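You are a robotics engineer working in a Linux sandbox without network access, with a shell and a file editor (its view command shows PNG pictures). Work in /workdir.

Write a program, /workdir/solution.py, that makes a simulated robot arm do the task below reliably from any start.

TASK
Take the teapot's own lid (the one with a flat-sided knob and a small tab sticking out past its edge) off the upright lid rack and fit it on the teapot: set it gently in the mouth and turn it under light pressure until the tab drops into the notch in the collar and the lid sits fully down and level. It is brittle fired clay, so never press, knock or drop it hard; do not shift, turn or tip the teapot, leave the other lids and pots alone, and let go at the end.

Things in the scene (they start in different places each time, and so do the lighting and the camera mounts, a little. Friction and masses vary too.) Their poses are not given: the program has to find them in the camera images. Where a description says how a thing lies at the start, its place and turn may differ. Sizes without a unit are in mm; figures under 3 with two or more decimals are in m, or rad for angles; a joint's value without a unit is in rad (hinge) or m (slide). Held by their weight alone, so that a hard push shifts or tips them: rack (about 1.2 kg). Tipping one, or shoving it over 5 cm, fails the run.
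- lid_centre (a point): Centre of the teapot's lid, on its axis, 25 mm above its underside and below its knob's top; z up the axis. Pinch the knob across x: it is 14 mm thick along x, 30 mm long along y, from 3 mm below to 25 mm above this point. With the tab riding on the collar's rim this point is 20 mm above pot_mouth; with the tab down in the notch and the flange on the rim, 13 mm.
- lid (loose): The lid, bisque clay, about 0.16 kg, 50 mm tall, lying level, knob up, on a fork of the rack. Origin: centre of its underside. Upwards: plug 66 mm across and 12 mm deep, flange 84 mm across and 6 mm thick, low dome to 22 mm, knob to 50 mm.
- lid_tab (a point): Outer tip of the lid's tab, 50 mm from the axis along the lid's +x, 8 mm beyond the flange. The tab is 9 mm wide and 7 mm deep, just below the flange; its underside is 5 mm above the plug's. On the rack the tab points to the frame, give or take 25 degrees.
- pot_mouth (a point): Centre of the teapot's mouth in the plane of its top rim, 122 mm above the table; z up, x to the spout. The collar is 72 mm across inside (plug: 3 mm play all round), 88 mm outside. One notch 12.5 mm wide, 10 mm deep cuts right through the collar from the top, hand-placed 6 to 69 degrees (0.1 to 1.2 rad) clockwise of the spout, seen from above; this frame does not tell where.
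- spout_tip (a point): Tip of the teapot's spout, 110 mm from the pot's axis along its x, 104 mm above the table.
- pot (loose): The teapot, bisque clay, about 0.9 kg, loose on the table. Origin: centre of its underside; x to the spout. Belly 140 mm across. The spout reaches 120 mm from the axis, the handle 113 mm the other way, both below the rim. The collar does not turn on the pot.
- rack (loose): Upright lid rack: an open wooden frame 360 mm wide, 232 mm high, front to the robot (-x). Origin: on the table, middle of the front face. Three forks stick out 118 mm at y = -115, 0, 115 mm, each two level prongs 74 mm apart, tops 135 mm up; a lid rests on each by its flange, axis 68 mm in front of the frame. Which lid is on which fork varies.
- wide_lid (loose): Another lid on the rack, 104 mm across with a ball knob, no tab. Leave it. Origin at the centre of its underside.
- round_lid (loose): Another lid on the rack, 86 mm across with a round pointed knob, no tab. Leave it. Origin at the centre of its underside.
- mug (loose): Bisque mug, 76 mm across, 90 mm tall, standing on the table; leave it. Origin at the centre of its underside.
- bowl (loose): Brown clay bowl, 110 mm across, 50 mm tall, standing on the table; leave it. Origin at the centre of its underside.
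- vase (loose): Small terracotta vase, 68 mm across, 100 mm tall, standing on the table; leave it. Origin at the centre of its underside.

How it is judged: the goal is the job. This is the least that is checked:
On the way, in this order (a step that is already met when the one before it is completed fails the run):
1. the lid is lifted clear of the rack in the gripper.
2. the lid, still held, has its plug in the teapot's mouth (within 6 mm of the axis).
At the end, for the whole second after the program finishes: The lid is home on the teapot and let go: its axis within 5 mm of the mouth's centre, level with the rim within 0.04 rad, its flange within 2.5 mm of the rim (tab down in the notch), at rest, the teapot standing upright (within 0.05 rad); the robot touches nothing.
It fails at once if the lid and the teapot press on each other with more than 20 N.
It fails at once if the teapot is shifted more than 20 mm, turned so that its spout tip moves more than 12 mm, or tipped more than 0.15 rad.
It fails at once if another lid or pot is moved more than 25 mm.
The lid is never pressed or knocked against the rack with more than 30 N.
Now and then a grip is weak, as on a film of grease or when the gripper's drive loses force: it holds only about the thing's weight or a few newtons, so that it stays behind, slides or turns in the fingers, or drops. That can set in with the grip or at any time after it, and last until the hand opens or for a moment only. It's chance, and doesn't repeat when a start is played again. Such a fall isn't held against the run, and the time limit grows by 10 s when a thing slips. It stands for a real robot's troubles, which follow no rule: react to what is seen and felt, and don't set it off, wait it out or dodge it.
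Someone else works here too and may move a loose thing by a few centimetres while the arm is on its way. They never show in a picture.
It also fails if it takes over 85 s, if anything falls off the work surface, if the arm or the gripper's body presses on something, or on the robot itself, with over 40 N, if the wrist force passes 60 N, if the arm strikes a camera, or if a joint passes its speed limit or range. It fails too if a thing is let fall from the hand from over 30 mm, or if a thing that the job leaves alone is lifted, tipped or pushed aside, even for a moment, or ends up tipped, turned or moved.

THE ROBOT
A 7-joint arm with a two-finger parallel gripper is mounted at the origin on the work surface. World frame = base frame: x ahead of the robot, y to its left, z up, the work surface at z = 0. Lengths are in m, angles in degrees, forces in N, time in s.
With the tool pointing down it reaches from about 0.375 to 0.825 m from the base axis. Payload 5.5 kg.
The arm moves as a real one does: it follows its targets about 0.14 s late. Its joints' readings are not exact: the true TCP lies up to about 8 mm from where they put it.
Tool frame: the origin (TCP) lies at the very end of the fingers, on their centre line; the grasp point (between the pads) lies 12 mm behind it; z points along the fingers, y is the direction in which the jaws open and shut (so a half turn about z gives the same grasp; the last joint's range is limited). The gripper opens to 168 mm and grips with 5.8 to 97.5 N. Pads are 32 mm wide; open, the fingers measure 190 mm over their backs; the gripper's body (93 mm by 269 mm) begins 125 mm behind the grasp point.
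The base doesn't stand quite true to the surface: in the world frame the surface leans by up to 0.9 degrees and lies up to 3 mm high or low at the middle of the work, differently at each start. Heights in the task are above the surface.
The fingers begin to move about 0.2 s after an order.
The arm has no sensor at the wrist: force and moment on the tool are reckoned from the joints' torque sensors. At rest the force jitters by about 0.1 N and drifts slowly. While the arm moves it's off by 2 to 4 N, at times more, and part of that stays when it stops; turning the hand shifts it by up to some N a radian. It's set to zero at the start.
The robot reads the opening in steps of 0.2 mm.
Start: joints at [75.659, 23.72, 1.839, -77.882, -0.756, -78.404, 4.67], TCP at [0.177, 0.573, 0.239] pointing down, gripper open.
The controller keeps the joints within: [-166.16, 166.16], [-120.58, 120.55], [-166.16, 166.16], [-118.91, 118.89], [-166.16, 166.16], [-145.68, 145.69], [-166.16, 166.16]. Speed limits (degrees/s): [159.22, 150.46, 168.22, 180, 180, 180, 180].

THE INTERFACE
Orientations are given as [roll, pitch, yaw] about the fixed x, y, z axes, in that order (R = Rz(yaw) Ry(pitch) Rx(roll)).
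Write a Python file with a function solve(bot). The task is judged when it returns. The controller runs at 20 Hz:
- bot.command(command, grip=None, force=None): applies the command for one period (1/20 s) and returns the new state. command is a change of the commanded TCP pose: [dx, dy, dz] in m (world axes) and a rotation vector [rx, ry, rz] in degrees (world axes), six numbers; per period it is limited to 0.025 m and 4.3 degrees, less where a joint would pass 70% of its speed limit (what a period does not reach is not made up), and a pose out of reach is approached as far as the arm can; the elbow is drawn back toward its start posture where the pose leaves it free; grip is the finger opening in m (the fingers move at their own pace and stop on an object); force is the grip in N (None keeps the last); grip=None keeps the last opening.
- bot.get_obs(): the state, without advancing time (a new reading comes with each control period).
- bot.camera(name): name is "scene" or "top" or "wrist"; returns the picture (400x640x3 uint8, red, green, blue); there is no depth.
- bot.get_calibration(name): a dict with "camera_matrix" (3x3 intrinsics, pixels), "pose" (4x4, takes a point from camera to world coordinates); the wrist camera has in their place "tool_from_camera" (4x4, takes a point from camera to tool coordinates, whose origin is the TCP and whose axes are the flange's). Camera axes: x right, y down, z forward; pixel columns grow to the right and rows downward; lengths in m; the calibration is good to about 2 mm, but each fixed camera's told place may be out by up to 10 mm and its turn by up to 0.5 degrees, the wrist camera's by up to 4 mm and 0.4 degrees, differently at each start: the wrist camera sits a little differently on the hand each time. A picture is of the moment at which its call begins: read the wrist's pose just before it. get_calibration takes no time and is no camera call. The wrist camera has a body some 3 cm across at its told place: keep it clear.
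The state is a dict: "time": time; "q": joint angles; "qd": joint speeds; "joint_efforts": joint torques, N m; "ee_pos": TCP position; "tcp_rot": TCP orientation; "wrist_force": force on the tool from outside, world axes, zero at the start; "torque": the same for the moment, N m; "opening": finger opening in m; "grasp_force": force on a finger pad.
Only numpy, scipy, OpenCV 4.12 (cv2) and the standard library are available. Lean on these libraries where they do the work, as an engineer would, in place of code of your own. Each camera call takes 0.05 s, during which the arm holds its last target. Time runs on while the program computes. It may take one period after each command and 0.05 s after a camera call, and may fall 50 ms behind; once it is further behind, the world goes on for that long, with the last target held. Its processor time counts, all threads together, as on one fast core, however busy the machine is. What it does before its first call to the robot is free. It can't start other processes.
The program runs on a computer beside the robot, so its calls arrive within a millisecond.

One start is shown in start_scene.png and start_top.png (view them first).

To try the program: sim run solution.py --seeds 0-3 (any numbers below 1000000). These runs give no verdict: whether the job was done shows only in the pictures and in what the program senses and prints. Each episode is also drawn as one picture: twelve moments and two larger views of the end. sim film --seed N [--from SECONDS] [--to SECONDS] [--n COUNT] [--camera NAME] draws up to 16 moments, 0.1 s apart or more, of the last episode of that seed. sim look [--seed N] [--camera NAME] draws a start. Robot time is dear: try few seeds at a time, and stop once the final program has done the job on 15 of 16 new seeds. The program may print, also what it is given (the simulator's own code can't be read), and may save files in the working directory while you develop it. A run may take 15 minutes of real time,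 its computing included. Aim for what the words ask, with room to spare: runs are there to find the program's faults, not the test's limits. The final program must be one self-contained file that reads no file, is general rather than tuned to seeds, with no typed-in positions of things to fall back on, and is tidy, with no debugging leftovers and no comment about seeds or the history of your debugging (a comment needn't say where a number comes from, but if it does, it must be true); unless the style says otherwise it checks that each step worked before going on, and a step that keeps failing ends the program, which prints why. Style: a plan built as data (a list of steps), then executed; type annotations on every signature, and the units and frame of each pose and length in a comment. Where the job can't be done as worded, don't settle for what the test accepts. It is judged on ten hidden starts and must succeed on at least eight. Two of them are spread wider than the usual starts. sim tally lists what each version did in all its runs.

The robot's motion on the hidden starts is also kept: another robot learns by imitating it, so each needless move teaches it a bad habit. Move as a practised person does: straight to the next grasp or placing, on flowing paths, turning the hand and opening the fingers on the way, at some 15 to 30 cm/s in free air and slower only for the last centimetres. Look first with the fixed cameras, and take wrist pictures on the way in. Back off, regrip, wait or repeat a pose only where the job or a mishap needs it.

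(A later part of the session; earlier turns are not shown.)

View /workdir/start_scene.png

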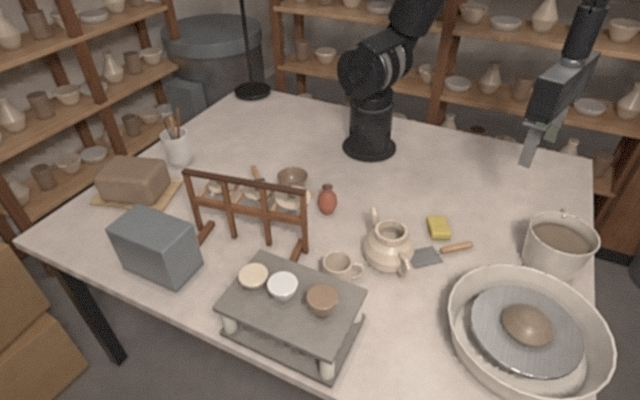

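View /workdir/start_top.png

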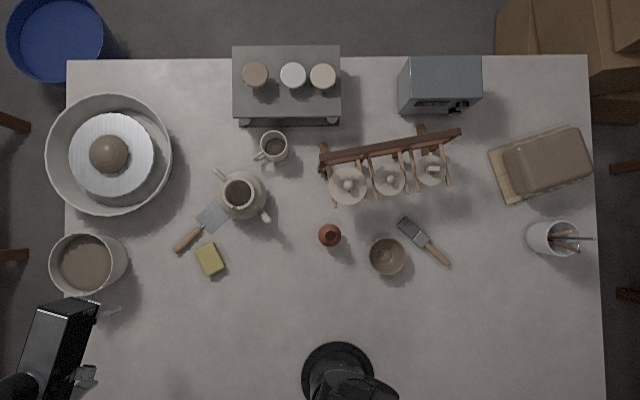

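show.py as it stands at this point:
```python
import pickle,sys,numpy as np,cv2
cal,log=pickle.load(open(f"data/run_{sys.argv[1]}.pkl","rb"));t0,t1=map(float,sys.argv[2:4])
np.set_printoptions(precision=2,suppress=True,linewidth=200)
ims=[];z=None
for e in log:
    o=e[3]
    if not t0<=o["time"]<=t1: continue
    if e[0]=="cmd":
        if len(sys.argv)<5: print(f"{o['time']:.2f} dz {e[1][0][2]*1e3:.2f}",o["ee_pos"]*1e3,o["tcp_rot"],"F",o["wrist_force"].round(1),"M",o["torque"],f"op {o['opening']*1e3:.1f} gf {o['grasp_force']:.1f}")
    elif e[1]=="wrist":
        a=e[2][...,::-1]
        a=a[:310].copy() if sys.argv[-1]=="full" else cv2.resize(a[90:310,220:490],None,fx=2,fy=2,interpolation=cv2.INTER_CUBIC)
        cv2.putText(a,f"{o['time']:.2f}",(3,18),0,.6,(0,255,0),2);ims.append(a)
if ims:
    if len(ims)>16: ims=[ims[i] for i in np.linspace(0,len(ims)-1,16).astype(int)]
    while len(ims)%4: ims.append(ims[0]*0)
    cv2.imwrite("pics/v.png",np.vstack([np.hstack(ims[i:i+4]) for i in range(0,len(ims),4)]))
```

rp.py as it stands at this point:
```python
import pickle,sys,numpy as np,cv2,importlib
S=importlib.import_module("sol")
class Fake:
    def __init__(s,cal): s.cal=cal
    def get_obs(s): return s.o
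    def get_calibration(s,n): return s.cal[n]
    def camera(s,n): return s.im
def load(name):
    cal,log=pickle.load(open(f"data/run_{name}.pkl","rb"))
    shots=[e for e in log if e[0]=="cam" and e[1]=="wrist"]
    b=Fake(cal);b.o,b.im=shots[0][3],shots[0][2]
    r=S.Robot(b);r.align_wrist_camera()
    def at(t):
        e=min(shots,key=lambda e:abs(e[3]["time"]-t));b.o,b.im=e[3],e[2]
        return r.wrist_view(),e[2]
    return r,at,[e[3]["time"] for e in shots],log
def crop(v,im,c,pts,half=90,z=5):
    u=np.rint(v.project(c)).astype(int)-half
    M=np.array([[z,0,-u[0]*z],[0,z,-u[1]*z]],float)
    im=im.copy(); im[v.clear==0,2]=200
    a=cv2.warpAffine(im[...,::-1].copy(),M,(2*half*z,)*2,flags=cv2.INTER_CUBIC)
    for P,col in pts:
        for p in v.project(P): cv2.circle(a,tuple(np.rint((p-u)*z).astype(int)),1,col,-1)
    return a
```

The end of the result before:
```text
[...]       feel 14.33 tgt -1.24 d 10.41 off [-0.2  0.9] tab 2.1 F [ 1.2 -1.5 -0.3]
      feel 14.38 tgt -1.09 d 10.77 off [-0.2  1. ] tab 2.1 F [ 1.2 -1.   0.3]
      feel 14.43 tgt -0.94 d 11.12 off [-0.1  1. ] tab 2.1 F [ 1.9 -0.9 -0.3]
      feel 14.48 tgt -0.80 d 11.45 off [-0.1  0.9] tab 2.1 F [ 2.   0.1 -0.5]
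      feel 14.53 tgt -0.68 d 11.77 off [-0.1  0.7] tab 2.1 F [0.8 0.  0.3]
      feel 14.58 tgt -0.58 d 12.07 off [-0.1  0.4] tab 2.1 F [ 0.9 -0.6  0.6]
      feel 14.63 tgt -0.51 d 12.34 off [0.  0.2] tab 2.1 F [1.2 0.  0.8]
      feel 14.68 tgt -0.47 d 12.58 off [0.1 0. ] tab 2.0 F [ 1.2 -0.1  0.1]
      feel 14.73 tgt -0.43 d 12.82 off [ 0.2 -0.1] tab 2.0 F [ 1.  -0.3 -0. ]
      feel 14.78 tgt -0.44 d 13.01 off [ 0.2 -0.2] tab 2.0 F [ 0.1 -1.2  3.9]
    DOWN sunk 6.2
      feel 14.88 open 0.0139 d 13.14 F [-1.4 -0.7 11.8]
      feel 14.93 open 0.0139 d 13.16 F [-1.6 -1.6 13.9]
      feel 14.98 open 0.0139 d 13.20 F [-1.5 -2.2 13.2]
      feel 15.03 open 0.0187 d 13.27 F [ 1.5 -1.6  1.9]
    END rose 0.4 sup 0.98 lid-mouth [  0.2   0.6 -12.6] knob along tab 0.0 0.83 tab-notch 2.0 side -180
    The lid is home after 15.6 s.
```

```bash
cd /workdir; awk '/seed 11: ran/,/is home/' out.txt | grep -vE "dragged" | cut -c1-140|awk '!/feel/||NR%3==0'; python3 show.py eff8ba 5.5 15 q
```

View /workdir/pics/v.png

```text
seed 11: ran (19.1 s, 0.05 s of it while the program computed)
  peaks (forces smoothed over 0.04 s; joint_speed as a share of its limit): {'wrist_N': 10.3, 'joint_speed': 0.49}
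  printed:
    LOG eff8ba
    survey [0.4939 0.2232 0.1212] spout 208 notch 171.31459294576686 True lid [ 0.6575 -0.0931  0.1225] -48.00000000000001 mount [ 0.071  -0
    1.65 mouth [0.5108 0.2295 0.1196] sup 0.68 seen 1.00 notch 175 0.418 w 0.32 -> 174.1 True spout 208
    1.85 mouth [0.5122 0.2276 0.1178] sup 0.67 seen 1.00 notch 173 0.402 w 0.50 -> 173.4 True spout 208
    2.05 mouth [0.5123 0.2292 0.1174] sup 0.71 seen 1.00 notch 176 0.220 w 0.72 -> 174.3 True spout 208
    2.25 mouth [0.5117 0.2306 0.1136] sup 0.68 seen 1.00 notch 178 0.094 w 0.92 -> 175.0 True spout 208
    2.65 lid [ 0.6737 -0.0907  0.126 ] sup 0.81 seen 0.77 tab -44.0 knob 0.78
    2.85 mouth [0.5111 0.2312 0.1139] sup 0.77 seen 1.00 notch 178 0.050 w 0.73 -> 175.2 True spout 208
    2.85 lid [ 0.676  -0.0935  0.1275] sup 0.61 seen 1.00 tab -44.6 knob 0.47
    3.05 mouth [0.5105 0.2318 0.112 ] sup 0.78 seen 1.00 notch 178 0.037 w 0.51 -> 175.3 True spout 208
    3.05 lid [ 0.6747 -0.0913  0.1293] sup 0.60 seen 0.78 tab -44.6 knob 0.73
    3.25 mouth [0.5104 0.2315 0.1123] sup 0.79 seen 1.00 notch 178 0.089 w 0.31 -> 175.3 True spout 208
    3.45 lid [ 0.6745 -0.0917  0.1264] sup 0.86 seen 0.89 tab -48.0 knob 0.80
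    3.65 lid [ 0.6739 -0.0903  0.1257] sup 0.94 seen 0.86 tab -50.8 knob 0.75
    3.85 lid [ 0.6727 -0.0902  0.1248] sup 0.87 seen 0.77 tab -50.2 knob 0.76
    4.05 lid [ 0.6724 -0.0898  0.125 ] sup 0.88 seen 0.73 tab -51.8 knob 0.66
    4.25 lid [ 0.6721 -0.0898  0.1256] sup 0.88 seen 0.56 tab -50.0 knob 0.69
    5.15 held [ 0.3 -0.3 30.6] sup 0.86 open 0.0139 F 25.0
    5.35 held [ 0.4 -0.2 31.9] sup 0.95 open 0.0139 F 25.0
    5.55 held [ 0.5 -0.3 29.8] sup 0.97 open 0.0139 F 25.0
    5.75 held [ 0.4 -0.3 29.6] sup 0.90 open 0.0139 F 25.0
    5.95 held [ 0.3 -0.3 30.1] sup 0.97 open 0.0139 F 25.0
    6.15 held [ 0.3 -0.3 29.6] sup 0.95 open 0.0139 F 25.0
    6.15 mouth [0.5111 0.2398 0.1123] sup 0.77 seen 0.77 notch 180 0.225 w 0.16 -> 175.6 True spout 208
    6.35 held [ 0.5 -0.2 29.2] sup 0.98 open 0.0139 F 25.0
    6.55 held [ 0.5 -0.2 28.9] sup 0.98 open 0.0139 F 25.0
    6.75 held [ 0.4 -0.2 28.9] sup 0.86 open 0.0139 F 25.0
    6.95 held [ 0.1  0.1 30.2] sup 0.83 open 0.0139 F 25.0
    7.15 held [-0.   0.1 30.2] sup 0.81 open 0.0139 F 25.0
    7.35 held [ 0.4  0.1 29.9] sup 0.93 open 0.0139 F 25.0
    7.55 held [-0.4  0.3 29.1] sup 0.88 open 0.0139 F 25.0
    7.75 held [-0.2  0.4 29.4] sup 0.98 open 0.0139 F 25.0
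    7.75    belly [-5.2 -5.8  0. ] sup 0.52 seen 0.53
    7.95 held [-0.3  0.4 29.6] sup 0.83 open 0.0139 F 25.0
    7.95    belly [ 0.3 -1.3 -0.2] sup 0.71 seen 0.57
    8.15 held [ 0.   0.3 29.9] sup 0.83 open 0.0139 F 25.0
    8.15    belly [ 2.2 -1.1  0.1] sup 0.72 seen 0.59
    8.35 held [-0.3  0.4 30.4] sup 0.80 open 0.0139 F 25.0
    8.35    belly [ 1.5 -0.3  0.3] sup 0.70 seen 0.60
    8.55 held [-0.3  0.4 30.3] sup 0.92 open 0.0139 F 25.0
    8.55    belly [ 0.8 -0.3  0. ] sup 0.78 seen 0.61
    8.75 held [-0.2  0.2 30.5] sup 0.90 open 0.0139 F 25.0
    8.75    belly [1.5 0.6 0. ] sup 0.67 seen 0.63
    8.95 held [ 0.2  0.1 29.9] sup 0.88 open 0.0139 F 25.0
    8.95    belly [ 1.1  0.3 -0.2] sup 0.79 seen 0.63
    9.15 held [ 0.2  0.  29.5] sup 0.93 open 0.0139 F 25.0
    9.15    belly [-1.  -0.8  0. ] sup 0.67 seen 0.63
    9.30 held [ 0.1  0.2 30.8] sup 0.93 open 0.0139 F 25.0
    9.30    belly [ 0.9  0.4 -0. ] sup 0.74 seen 0.64
    TOUCH depth -2.4
    9.4 s, set down: the plug landed on the rim
    9.55 held [-0.1  1.4 30.9] sup 0.90 open 0.0145 F 14.3
    9.55    belly [ 0.5  0.3 -0.1] sup 0.81 seen 0.66
    9.75 held [ 0.1  0.3 29.6] sup 0.92 open 0.0139 F 25.1
    9.75    belly [-0.2 -0.  -0. ] sup 0.78 seen 0.66
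    9.95 held [-0.5  0.4 30.1] sup 0.93 open 0.0139 F 25.0
    9.95    belly [-0.3  0.2 -0.1] sup 0.74 seen 0.60
    10.15 held [ 0.   0.3 30. ] sup 0.76 open 0.0139 F 25.0
    10.15    belly [-1.3 -0.2  0.3] sup 0.73 seen 0.58
    10.35 held [ 0.3  0.2 29.9] sup 0.86 open 0.0139 F 25.0
    10.35    belly [-1.7 -0.8  0.1] sup 0.67 seen 0.58
    10.55 held [-0.1  0.3 29.9] sup 0.81 open 0.0139 F 25.0
    10.55    belly [-0.4  0.4  0.1] sup 0.80 seen 0.57
    10.75 held [ 0.1  0.2 29.8] sup 0.92 open 0.0139 F 25.0
    10.75    belly [-0.6  1.9  0.1] sup 0.62 seen 0.62
    10.95 held [-0.2  0.4 29.5] sup 0.92 open 0.0139 F 25.0
    10.95 mouth [0.5076 0.2369 0.1143] sup 0.88 seen 0.82 notch 179 0.063 w 0.98 -> 176.0 True spout 208
    11.15 held [ 0.6 -0.1 29.7] sup 0.98 open 0.0139 F 25.0
    11.15 mouth [0.5074 0.2345 0.1173] sup 1.00 seen 1.00 notch 177 0.108 w 0.97 -> 176.2 True spout 208
    11.35 held [ 0.5 -0.1 29.8] sup 1.00 open 0.0139 F 25.0
    11.35 mouth [0.5075 0.2338 0.119 ] sup 0.97 seen 1.00 notch 177 0.115 w 0.96 -> 176.4 True spout 208
    11.55 held [-0.3  0.3 29.3] sup 0.86 open 0.0139 F 25.0
    11.55 mouth [0.5076 0.2326 0.1173] sup 0.71 seen 1.00 notch 178 0.099 w 0.97 -> 176.6 True spout 208
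    11.75 held [-0.3  0.4 29.6] sup 0.86 open 0.0139 F 25.0
    11.75 mouth [0.508  0.2331 0.1173] sup 0.78 seen 0.74 notch 178 0.050 w 0.97 -> 176.5 True spout 208
    11.95 held [ 0.5  0.  29.7] sup 0.86 open 0.0139 F 25.0
    11.95    belly [-0.  -1.4 -0. ] sup 0.76 seen 0.60
    12.15 held [ 0.5 -0.1 29.6] sup 0.86 open 0.0139 F 25.0
    12.15    belly [ 0.4 -0.3  0.2] sup 0.77 seen 0.58
    12.35 held [-0.5  0.5 30.4] sup 0.97 open 0.0139 F 25.0
    12.35    belly [ 0.6 -0.3 -0.1] sup 0.72 seen 0.60
    12.55 held [-0.5  0.5 30.2] sup 0.86 open 0.0139 F 25.0
    12.55    belly [ 0.5 -0.7  0.1] sup 0.87 seen 0.61
    12.75 held [-0.1  0.4 30. ] sup 0.88 open 0.0139 F 25.0
    12.75    belly [ 0.6 -0.5  0.1] sup 0.77 seen 0.63
    12.95 held [ 0.1  0.3 29.9] sup 0.88 open 0.0139 F 25.0
    12.95    belly [ 0.4 -0.8 -0. ] sup 0.82 seen 0.63
    13.15 held [ 0.2  0.2 30.1] sup 0.92 open 0.0139 F 25.0
    13.15    belly [ 0.4 -0.8  0. ] sup 0.72 seen 0.64
    13.30 held [ 0.2  0.2 30. ] sup 0.95 open 0.0139 F 25.0
    13.30    belly [ 0.4 -0.9 -0.1] sup 0.72 seen 0.64
      feel 13.40 tgt 0.30 d -2.99 off [-0.2  0.5] tab 11.9 F [-0.4 -0.6 -0.6]
      feel 13.55 tgt 0.17 d -2.07 off [0.1 0.3] tab 11.9 F [-0.4 -0.2 -0. ]
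    13.60 held [ 0.2  0.1 29.8] sup 0.92 open 0.0139 F 14.0
    13.60    belly [ 0.4 -0.7 -0. ] sup 0.79 seen 0.64
      feel 13.80 tgt 0.19 d -0.36 off [0.1 0.1] tab 11.9 F [-0.4 -0.6 -0.8]
      feel 13.95 tgt 0.31 d 0.82 off [0.1 0. ] tab 11.9 F [ 0.   0.  -0.4]
    TOUCH depth 1.6
    14.10 held [ 0.2  0.3 29.3] sup 0.95 open 0.0141 F 14.1
      feel 14.25 tgt 1.24 d 2.08 off [0.7 0. ] tab 11.7 F [ 1.4 -0.5 10.9]
    14.30 held [ 0.3  0.6 30. ] sup 0.92 open 0.0142 F 14.2
      feel 14.40 tgt 1.80 d 2.09 off [0.7 0. ] tab 10.8 F [-0.2 -2.1 10.3]
    14.50 held [ 0.2  0.7 29.8] sup 0.98 open 0.0142 F 14.1
      feel 14.70 tgt 2.42 d 2.17 off [ 0.7 -0.4] tab 8.1 F [ 1.1 -0.8 12. ]
    14.70 held [ 0.2  0.7 29.6] sup 0.97 open 0.0142 F 14.1
      feel 14.85 tgt 2.96 d 2.25 off [ 0.9 -1.4] tab 6.8 F [ 0.3  0.8 10.8]
    14.90 held [ 0.1  0.7 30. ] sup 0.97 open 0.0142 F 14.2
      feel 15.00 tgt 3.03 d 2.24 off [ 0.9 -2. ] tab 5.5 F [-0.5 -1.1  8.4]
    15.10 held [ 0.1  0.6 31.4] sup 0.92 open 0.0141 F 14.1
      feel 15.30 tgt 2.95 d 2.33 off [ 1. -2.] tab 2.7 F [ 0.9 -1.1  9.2]
    15.30 held [ 0.2  0.5 30.8] sup 0.97 open 0.0141 F 14.1
      feel 15.45 tgt 3.11 d 2.31 off [ 0.9 -1.9] tab 1.4 F [-0.2 -1.2  7.4]
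    15.50 held [ 0.3  0.5 30.6] sup 0.98 open 0.0141 F 14.0
      feel 15.60 tgt 2.59 d 2.26 off [ 0.8 -1.5] tab 0.0 F [1.5 0.1 2.2]
    15.70 held [ 0.3  0.3 29.7] sup 0.93 open 0.0139 F 13.9
      feel 15.90 tgt 1.09 d 2.42 off [-0.  -0.5] tab -2.0 F [ 0.6 -1.5  0.7]
    15.90 held [ 0.2  0.3 30.5] sup 0.93 open 0.0139 F 13.9
      feel 16.05 tgt 0.46 d 2.43 off [ 0.  -0.5] tab -2.2 F [ 0.3 -0.6  0.3]
    16.10 held [ 0.3  0.2 30.3] sup 0.97 open 0.0139 F 13.9
      feel 16.20 tgt -0.20 d 2.48 off [ 0.  -0.2] tab -2.3 F [ 0.9 -1.7  0.2]
    16.30 held [ 0.2  0.3 31.1] sup 0.92 open 0.0139 F 13.9
      feel 16.50 tgt 0.17 d 4.50 off [-0.6  0.9] tab -2.2 F [ 0.9 -0.6 -0.2]
      feel 16.65 tgt 0.56 d 5.59 off [-0.2  0.2] tab -2.3 F [ 0.6 -0.8 -0.1]
      feel 16.80 tgt 0.80 d 6.44 off [-0.1 -0. ] tab -2.3 F [-0.1 -0.6 -0.4]
    DOWN sunk 5.3
      feel 17.10 open 0.0141 d 7.24 F [-0.9 -0.5  4.4]
    END rose -0.6 sup 0.98 lid-mouth [ 0.4  0.7 -7.5] knob along tab -0.0 0.34 tab-notch -2.3 side 0
    The lid is home after 17.8 s.
```

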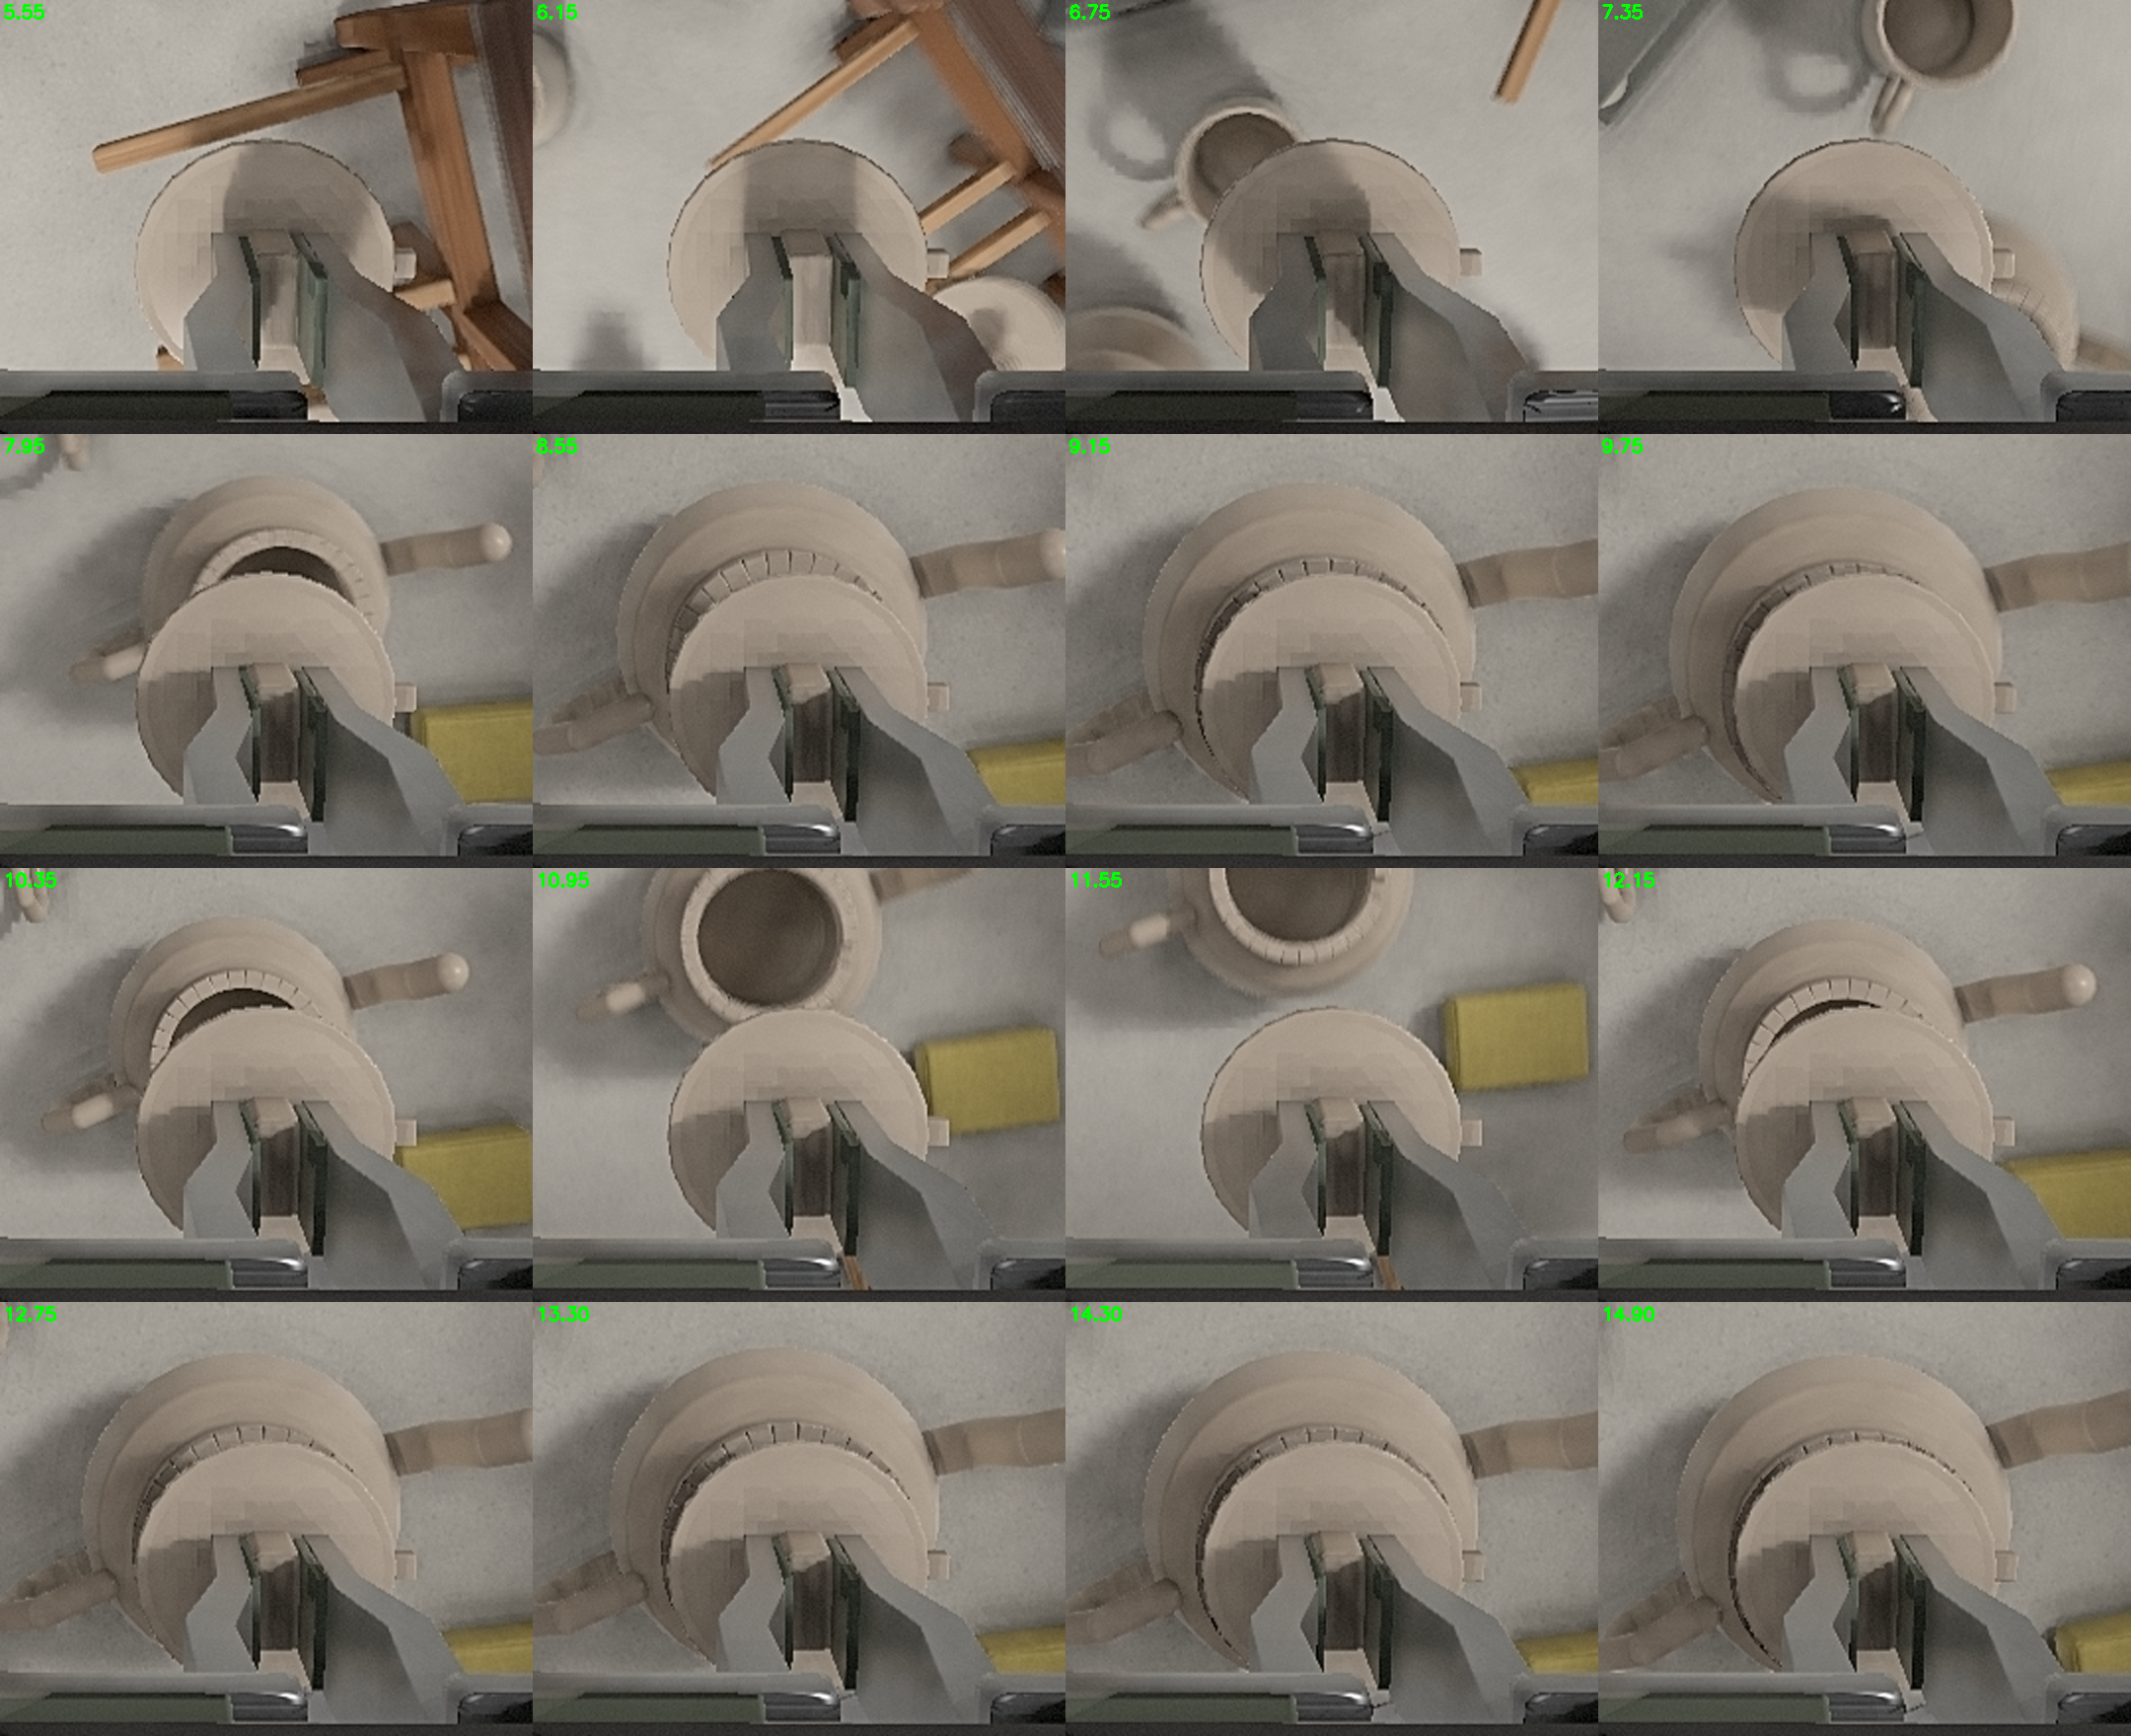

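```bash
cd /workdir; cat > t7.py <<'E'
from rp import *
from sol import *
import glob,os
from scipy.optimize import least_squares
# frames of the last descent; truth height from the last touch
data=[]
for f in sorted(glob.glob("data/run_*.pkl")):
    n=f[9:15]
    if n=="d87116": continue
    r,at,ts,log=load(n)
    cm=[e for e in log if e[0]=="cmd"]
    T=np.array([e[3]["time"] for e in cm]);P=np.array([e[3]["ee_pos"] for e in cm]);op=np.array([e[3]["opening"] for e in cm])
    iend=np.where(op<.0145)[0][-1]; seat=P[iend]
    # lid in hand: median over frames
    hs=[]
    for t in ts:
        i=np.searchsorted(T,t)
        if i<len(T) and op[i]<.0145 and op[i-2]<.0145 and P[i,2]>seat[2]+.02 and len(hs)<25:
            v,im=at(t);g=r.to_world(np.array([0,0,.03]));hs.append(r.to_tool(fit_outline(v,flange_outline(v,g),g,.004,.005).origin))
    held=np.median(hs,0)
    r.state=cm[iend][3];m=r.to_world(held)+.0115*UP
    fr=[]
    for t in ts:
        i=np.searchsorted(T,t)
        if i<iend and t>T[iend]-8 and op[i]<.0145 and seat[2]+.014<P[i,2]<seat[2]+.09 and np.linalg.norm(P[i,:2]-seat[:2])<.01 and P[i,2]<P[i-2,2]:
            v,im=at(t);y=r.pose[3]
            v=v.behind(lid_body(r.to_world(held),y+np.pi/2),lid_body(r.to_world(held),y-np.pi/2))
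            ang=BEARINGS[::2];N=heading(ang);rr=np.arange(.060,.080,.0002)
            pts=m+(.055-RIM_HEIGHT)*UP+rr[None,:,None]*N[:,None]
            s=np.exp(v.sample(v.project(pts))[...,1]);g=-gaussian_filter1d(np.gradient(s,axis=1),2,axis=1)
            k=g.argmax(1);ok=v.sees(pts[np.arange(180),np.maximum(k-12,0)])&v.sees(pts[:,-20])&(g.max(1)>.002)
            fr.append((v.pose[:3,3]-m,N[ok],pts[np.arange(180),k][ok]-m))
    data.append((n,m,held,fr));print(n,m.round(4),held.round(4),len(fr))
pickle.dump(data,open("data/belly.pkl","wb"))
import matplotlib
E
python3 t7.py 2>&1 | grep -v -i "matplotlib\|Trace\|File"; cat > t8.py <<'E'
import pickle,numpy as np,cv2
data=pickle.load(open("data/belly.pkl","rb"))
im=np.full((900,1500,3),255,np.uint8)
rng=np.random.default_rng(0)
for n,m,held,fr in data:
    col=tuple(int(c) for c in rng.integers(0,220,3))
    for c,N,p in fr:
        ray=p-c;slope=(ray*N).sum(1)/-ray[:,2];rad=(p*N).sum(1)
        for a,b in zip(slope,rad): cv2.circle(im,(int(500+a*2000),int(900-(b-.062)*60000)),1,col,-1)
for b in range(62,78,2): cv2.putText(im,str(b),(0,int(900-(b-62)*60)),0,.6,(0,0,0));cv2.line(im,(30,900-(b-62)*60),(1500,900-(b-62)*60),(200,200,200))
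for a in np.arange(-.2,.5,.1): cv2.putText(im,f"{a:.1f}",(int(500+a*2000),890),0,.6,(0,0,0))
cv2.imwrite("pics/v.png",im)
E
python3 t8.py
```

View /workdir/pics/v.png

```text
132e28 [0.4035 0.4149 0.1305] [0.0008 0.0001 0.0309] 8
34438c [0.4744 0.2295 0.1249] [-0.0003 -0.0003  0.0302] 5
4c9258 [0.6017 0.2832 0.1264] [-0.0002 -0.      0.0309] 8
532473 [0.6085 0.1184 0.1228] [ 0.0004 -0.0001  0.0294] 6
6026e2 [0.4176 0.1856 0.1267] [-0.0005 -0.0001  0.0313] 7
9b27b5 [0.5881 0.1774 0.1296] [ 0.0007 -0.0002  0.0263] 7
b22056 [0.5809 0.0731 0.1289] [ 0.0007 -0.0002  0.0321] 5
b7aaa4 [0.5372 0.2256 0.131 ] [ 0.0005 -0.0003  0.0321] 4
ccf207 [0.5736 0.2928 0.1254] [-0.     -0.0002  0.0308] 7
de8d96 [0.479  0.2291 0.1276] [-0.     -0.0001  0.0296] 6
eff8ba [0.5086 0.2325 0.1219] [0.0003 0.0001 0.0297] 5
```

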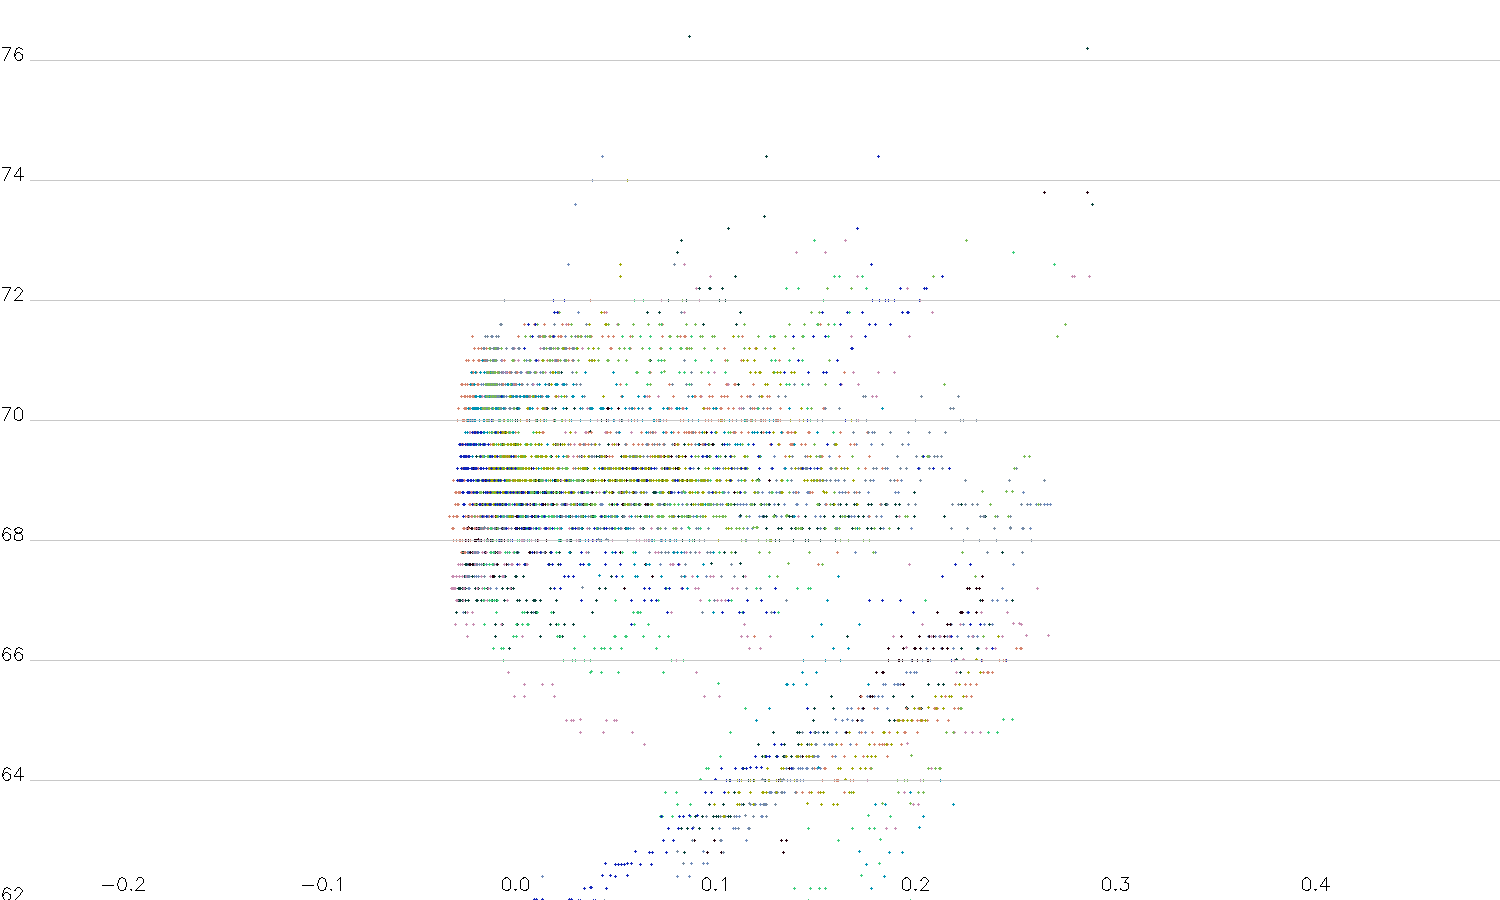

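```bash
cd /workdir; cat > t9.py <<'E'
from rp import *
from sol import *
import pickle
data=pickle.load(open("data/belly.pkl","rb"))
def join(*o): return Outline(np.vstack([e.points for e in o]),np.vstack([e.normals for e in o]),any_edge)
V={"b50":lambda v,m:turned_outline(v,m,((.0696,.050-.122),),any_edge),
"b56":lambda v,m:turned_outline(v,m,((.0696,.056-.122),),any_edge),
"col":lambda v,m:turned_outline(v,m,((.044,0),),any_edge),
"both":lambda v,m:join(turned_outline(v,m,((.0696,.056-.122),),any_edge),turned_outline(v,m,((.044,0),),any_edge))}
np.set_printoptions(precision=1,suppress=True,linewidth=200,floatmode="fixed",sign="+")
for n,m,held,fr in data:
    r,at,ts,log=load(n)
    cm=[e for e in log if e[0]=="cmd"]
    T=np.array([e[3]["time"] for e in cm]);P=np.array([e[3]["ee_pos"] for e in cm]);op=np.array([e[3]["opening"] for e in cm])
    iend=np.where(op<.0145)[0][-1]; seat=P[iend];R={k:[] for k in V}
    for t in ts:
        i=np.searchsorted(T,t)
        if i<iend and t>T[iend]-8 and op[i]<.0145 and seat[2]+.014<P[i,2]<seat[2]+.11 and np.linalg.norm(P[i,:2]-seat[:2])<.015 and P[i,2]<P[i-2,2]:
            v,im=at(t);y=r.pose[3]
            v=v.behind(lid_body(r.to_world(held),y+np.pi/2),lid_body(r.to_world(held),y-np.pi/2))
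            for k,f in V.items():
                ft=fit_outline(v,f(v,m),m,.003,.004 if k!="col" else .0005)
                if ft.support>.4: R[k].append(np.r_[(ft.origin-m)*1e3,ft.support*10])
    print(n,*[f"|{k} {np.median(x,0)} sd{np.std(x,0)[:3].max():.1f}" if x else "| -" for k,x in R.items()])
E
python3 t9.py
```

```text
132e28 |b50 [-0.2 -0.8 +1.6 +9.4] sd0.4 |b56 [-0.2 -0.7 -2.9 +9.5] sd0.1 |col [+0.6 -1.4 +0.1 +9.2] sd0.6 |both [-0.3 -0.8 -2.6 +8.9] sd0.4
34438c |b50 [-0.9 -1.3 +1.5 +9.1] sd0.4 |b56 [-1.0 -1.3 -2.5 +9.1] sd0.2 |col [-1.2 -1.2 +0.3 +8.9] sd0.2 |both [-1.0 -1.4 -2.2 +9.1] sd0.3
4c9258 |b50 [-0.8 -0.1 +3.1 +9.2] sd0.9 |b56 [-0.9 -0.1 -1.2 +9.3] sd0.3 |col [+0.3 -0.5 -0.1 +9.0] sd0.8 |both [-0.6 -0.3 -1.6 +8.7] sd0.4
532473 |b50 [-2.2 -1.9 +2.2 +9.4] sd0.7 |b56 [-2.2 -2.0 -2.0 +9.2] sd0.3 |col [-1.8 -2.0 +0.4 +7.6] sd0.7 |both [-2.2 -2.1 -1.5 +8.6] sd0.5
6026e2 |b50 [-1.1 -0.6 +3.4 +9.4] sd0.7 |b56 [-1.2 -0.6 -1.2 +9.4] sd0.4 |col [-0.5 -1.0 +0.2 +8.3] sd0.7 |both [-1.2 -0.6 -1.3 +9.0] sd0.6
9b27b5 |b50 [+0.1 +0.1 +1.1 +8.8] sd0.3 |b56 [+0.3 +0.2 -2.6 +9.3] sd0.3 |col [-2.0 +0.1 -0.2 +8.8] sd0.8 |both [+0.2 +0.1 -2.8 +8.6] sd0.4
b22056 |b50 [-1.6 -1.2 +1.0 +9.4] sd0.7 |b56 [-1.7 -1.3 -2.2 +9.2] sd0.5 |col [-2.7 -0.8 +0.3 +8.8] sd0.3 |both [-1.8 -1.2 -2.7 +8.8] sd0.9
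b7aaa4 |b50 [-1.3 -0.2 -2.3 +9.4] sd0.2 |b56 [-1.0 -0.2 -3.1 +7.1] sd1.0 |col [-1.8 +0.7 -0.2 +7.9] sd0.8 |both [-1.3 -0.1 -5.4 +8.1] sd1.1
ccf207 |b50 [+1.0 -0.1 +2.3 +9.2] sd0.7 |b56 [+1.0 -0.2 -1.8 +9.3] sd0.3 |col [+0.4 +0.2 -0.1 +8.8] sd1.0 |both [+0.9 -0.1 -2.2 +9.1] sd0.4
de8d96 |b50 [+0.3 -0.2 +1.4 +8.7] sd0.5 |b56 [+0.4 -0.2 -2.5 +8.8] sd0.3 |col [-0.6 -1.5 +0.2 +8.6] sd0.6 |both [+0.4 -0.4 -2.5 +7.8] sd0.7
eff8ba |b50 [+1.1 +0.9 +1.2 +9.8] sd1.1 |b56 [+1.1 +0.8 -2.4 +9.1] sd0.5 |col [+0.4 -0.2 -0.0 +9.5] sd1.1 |both [+1.0 +0.8 -2.8 +8.8] sd0.3
```

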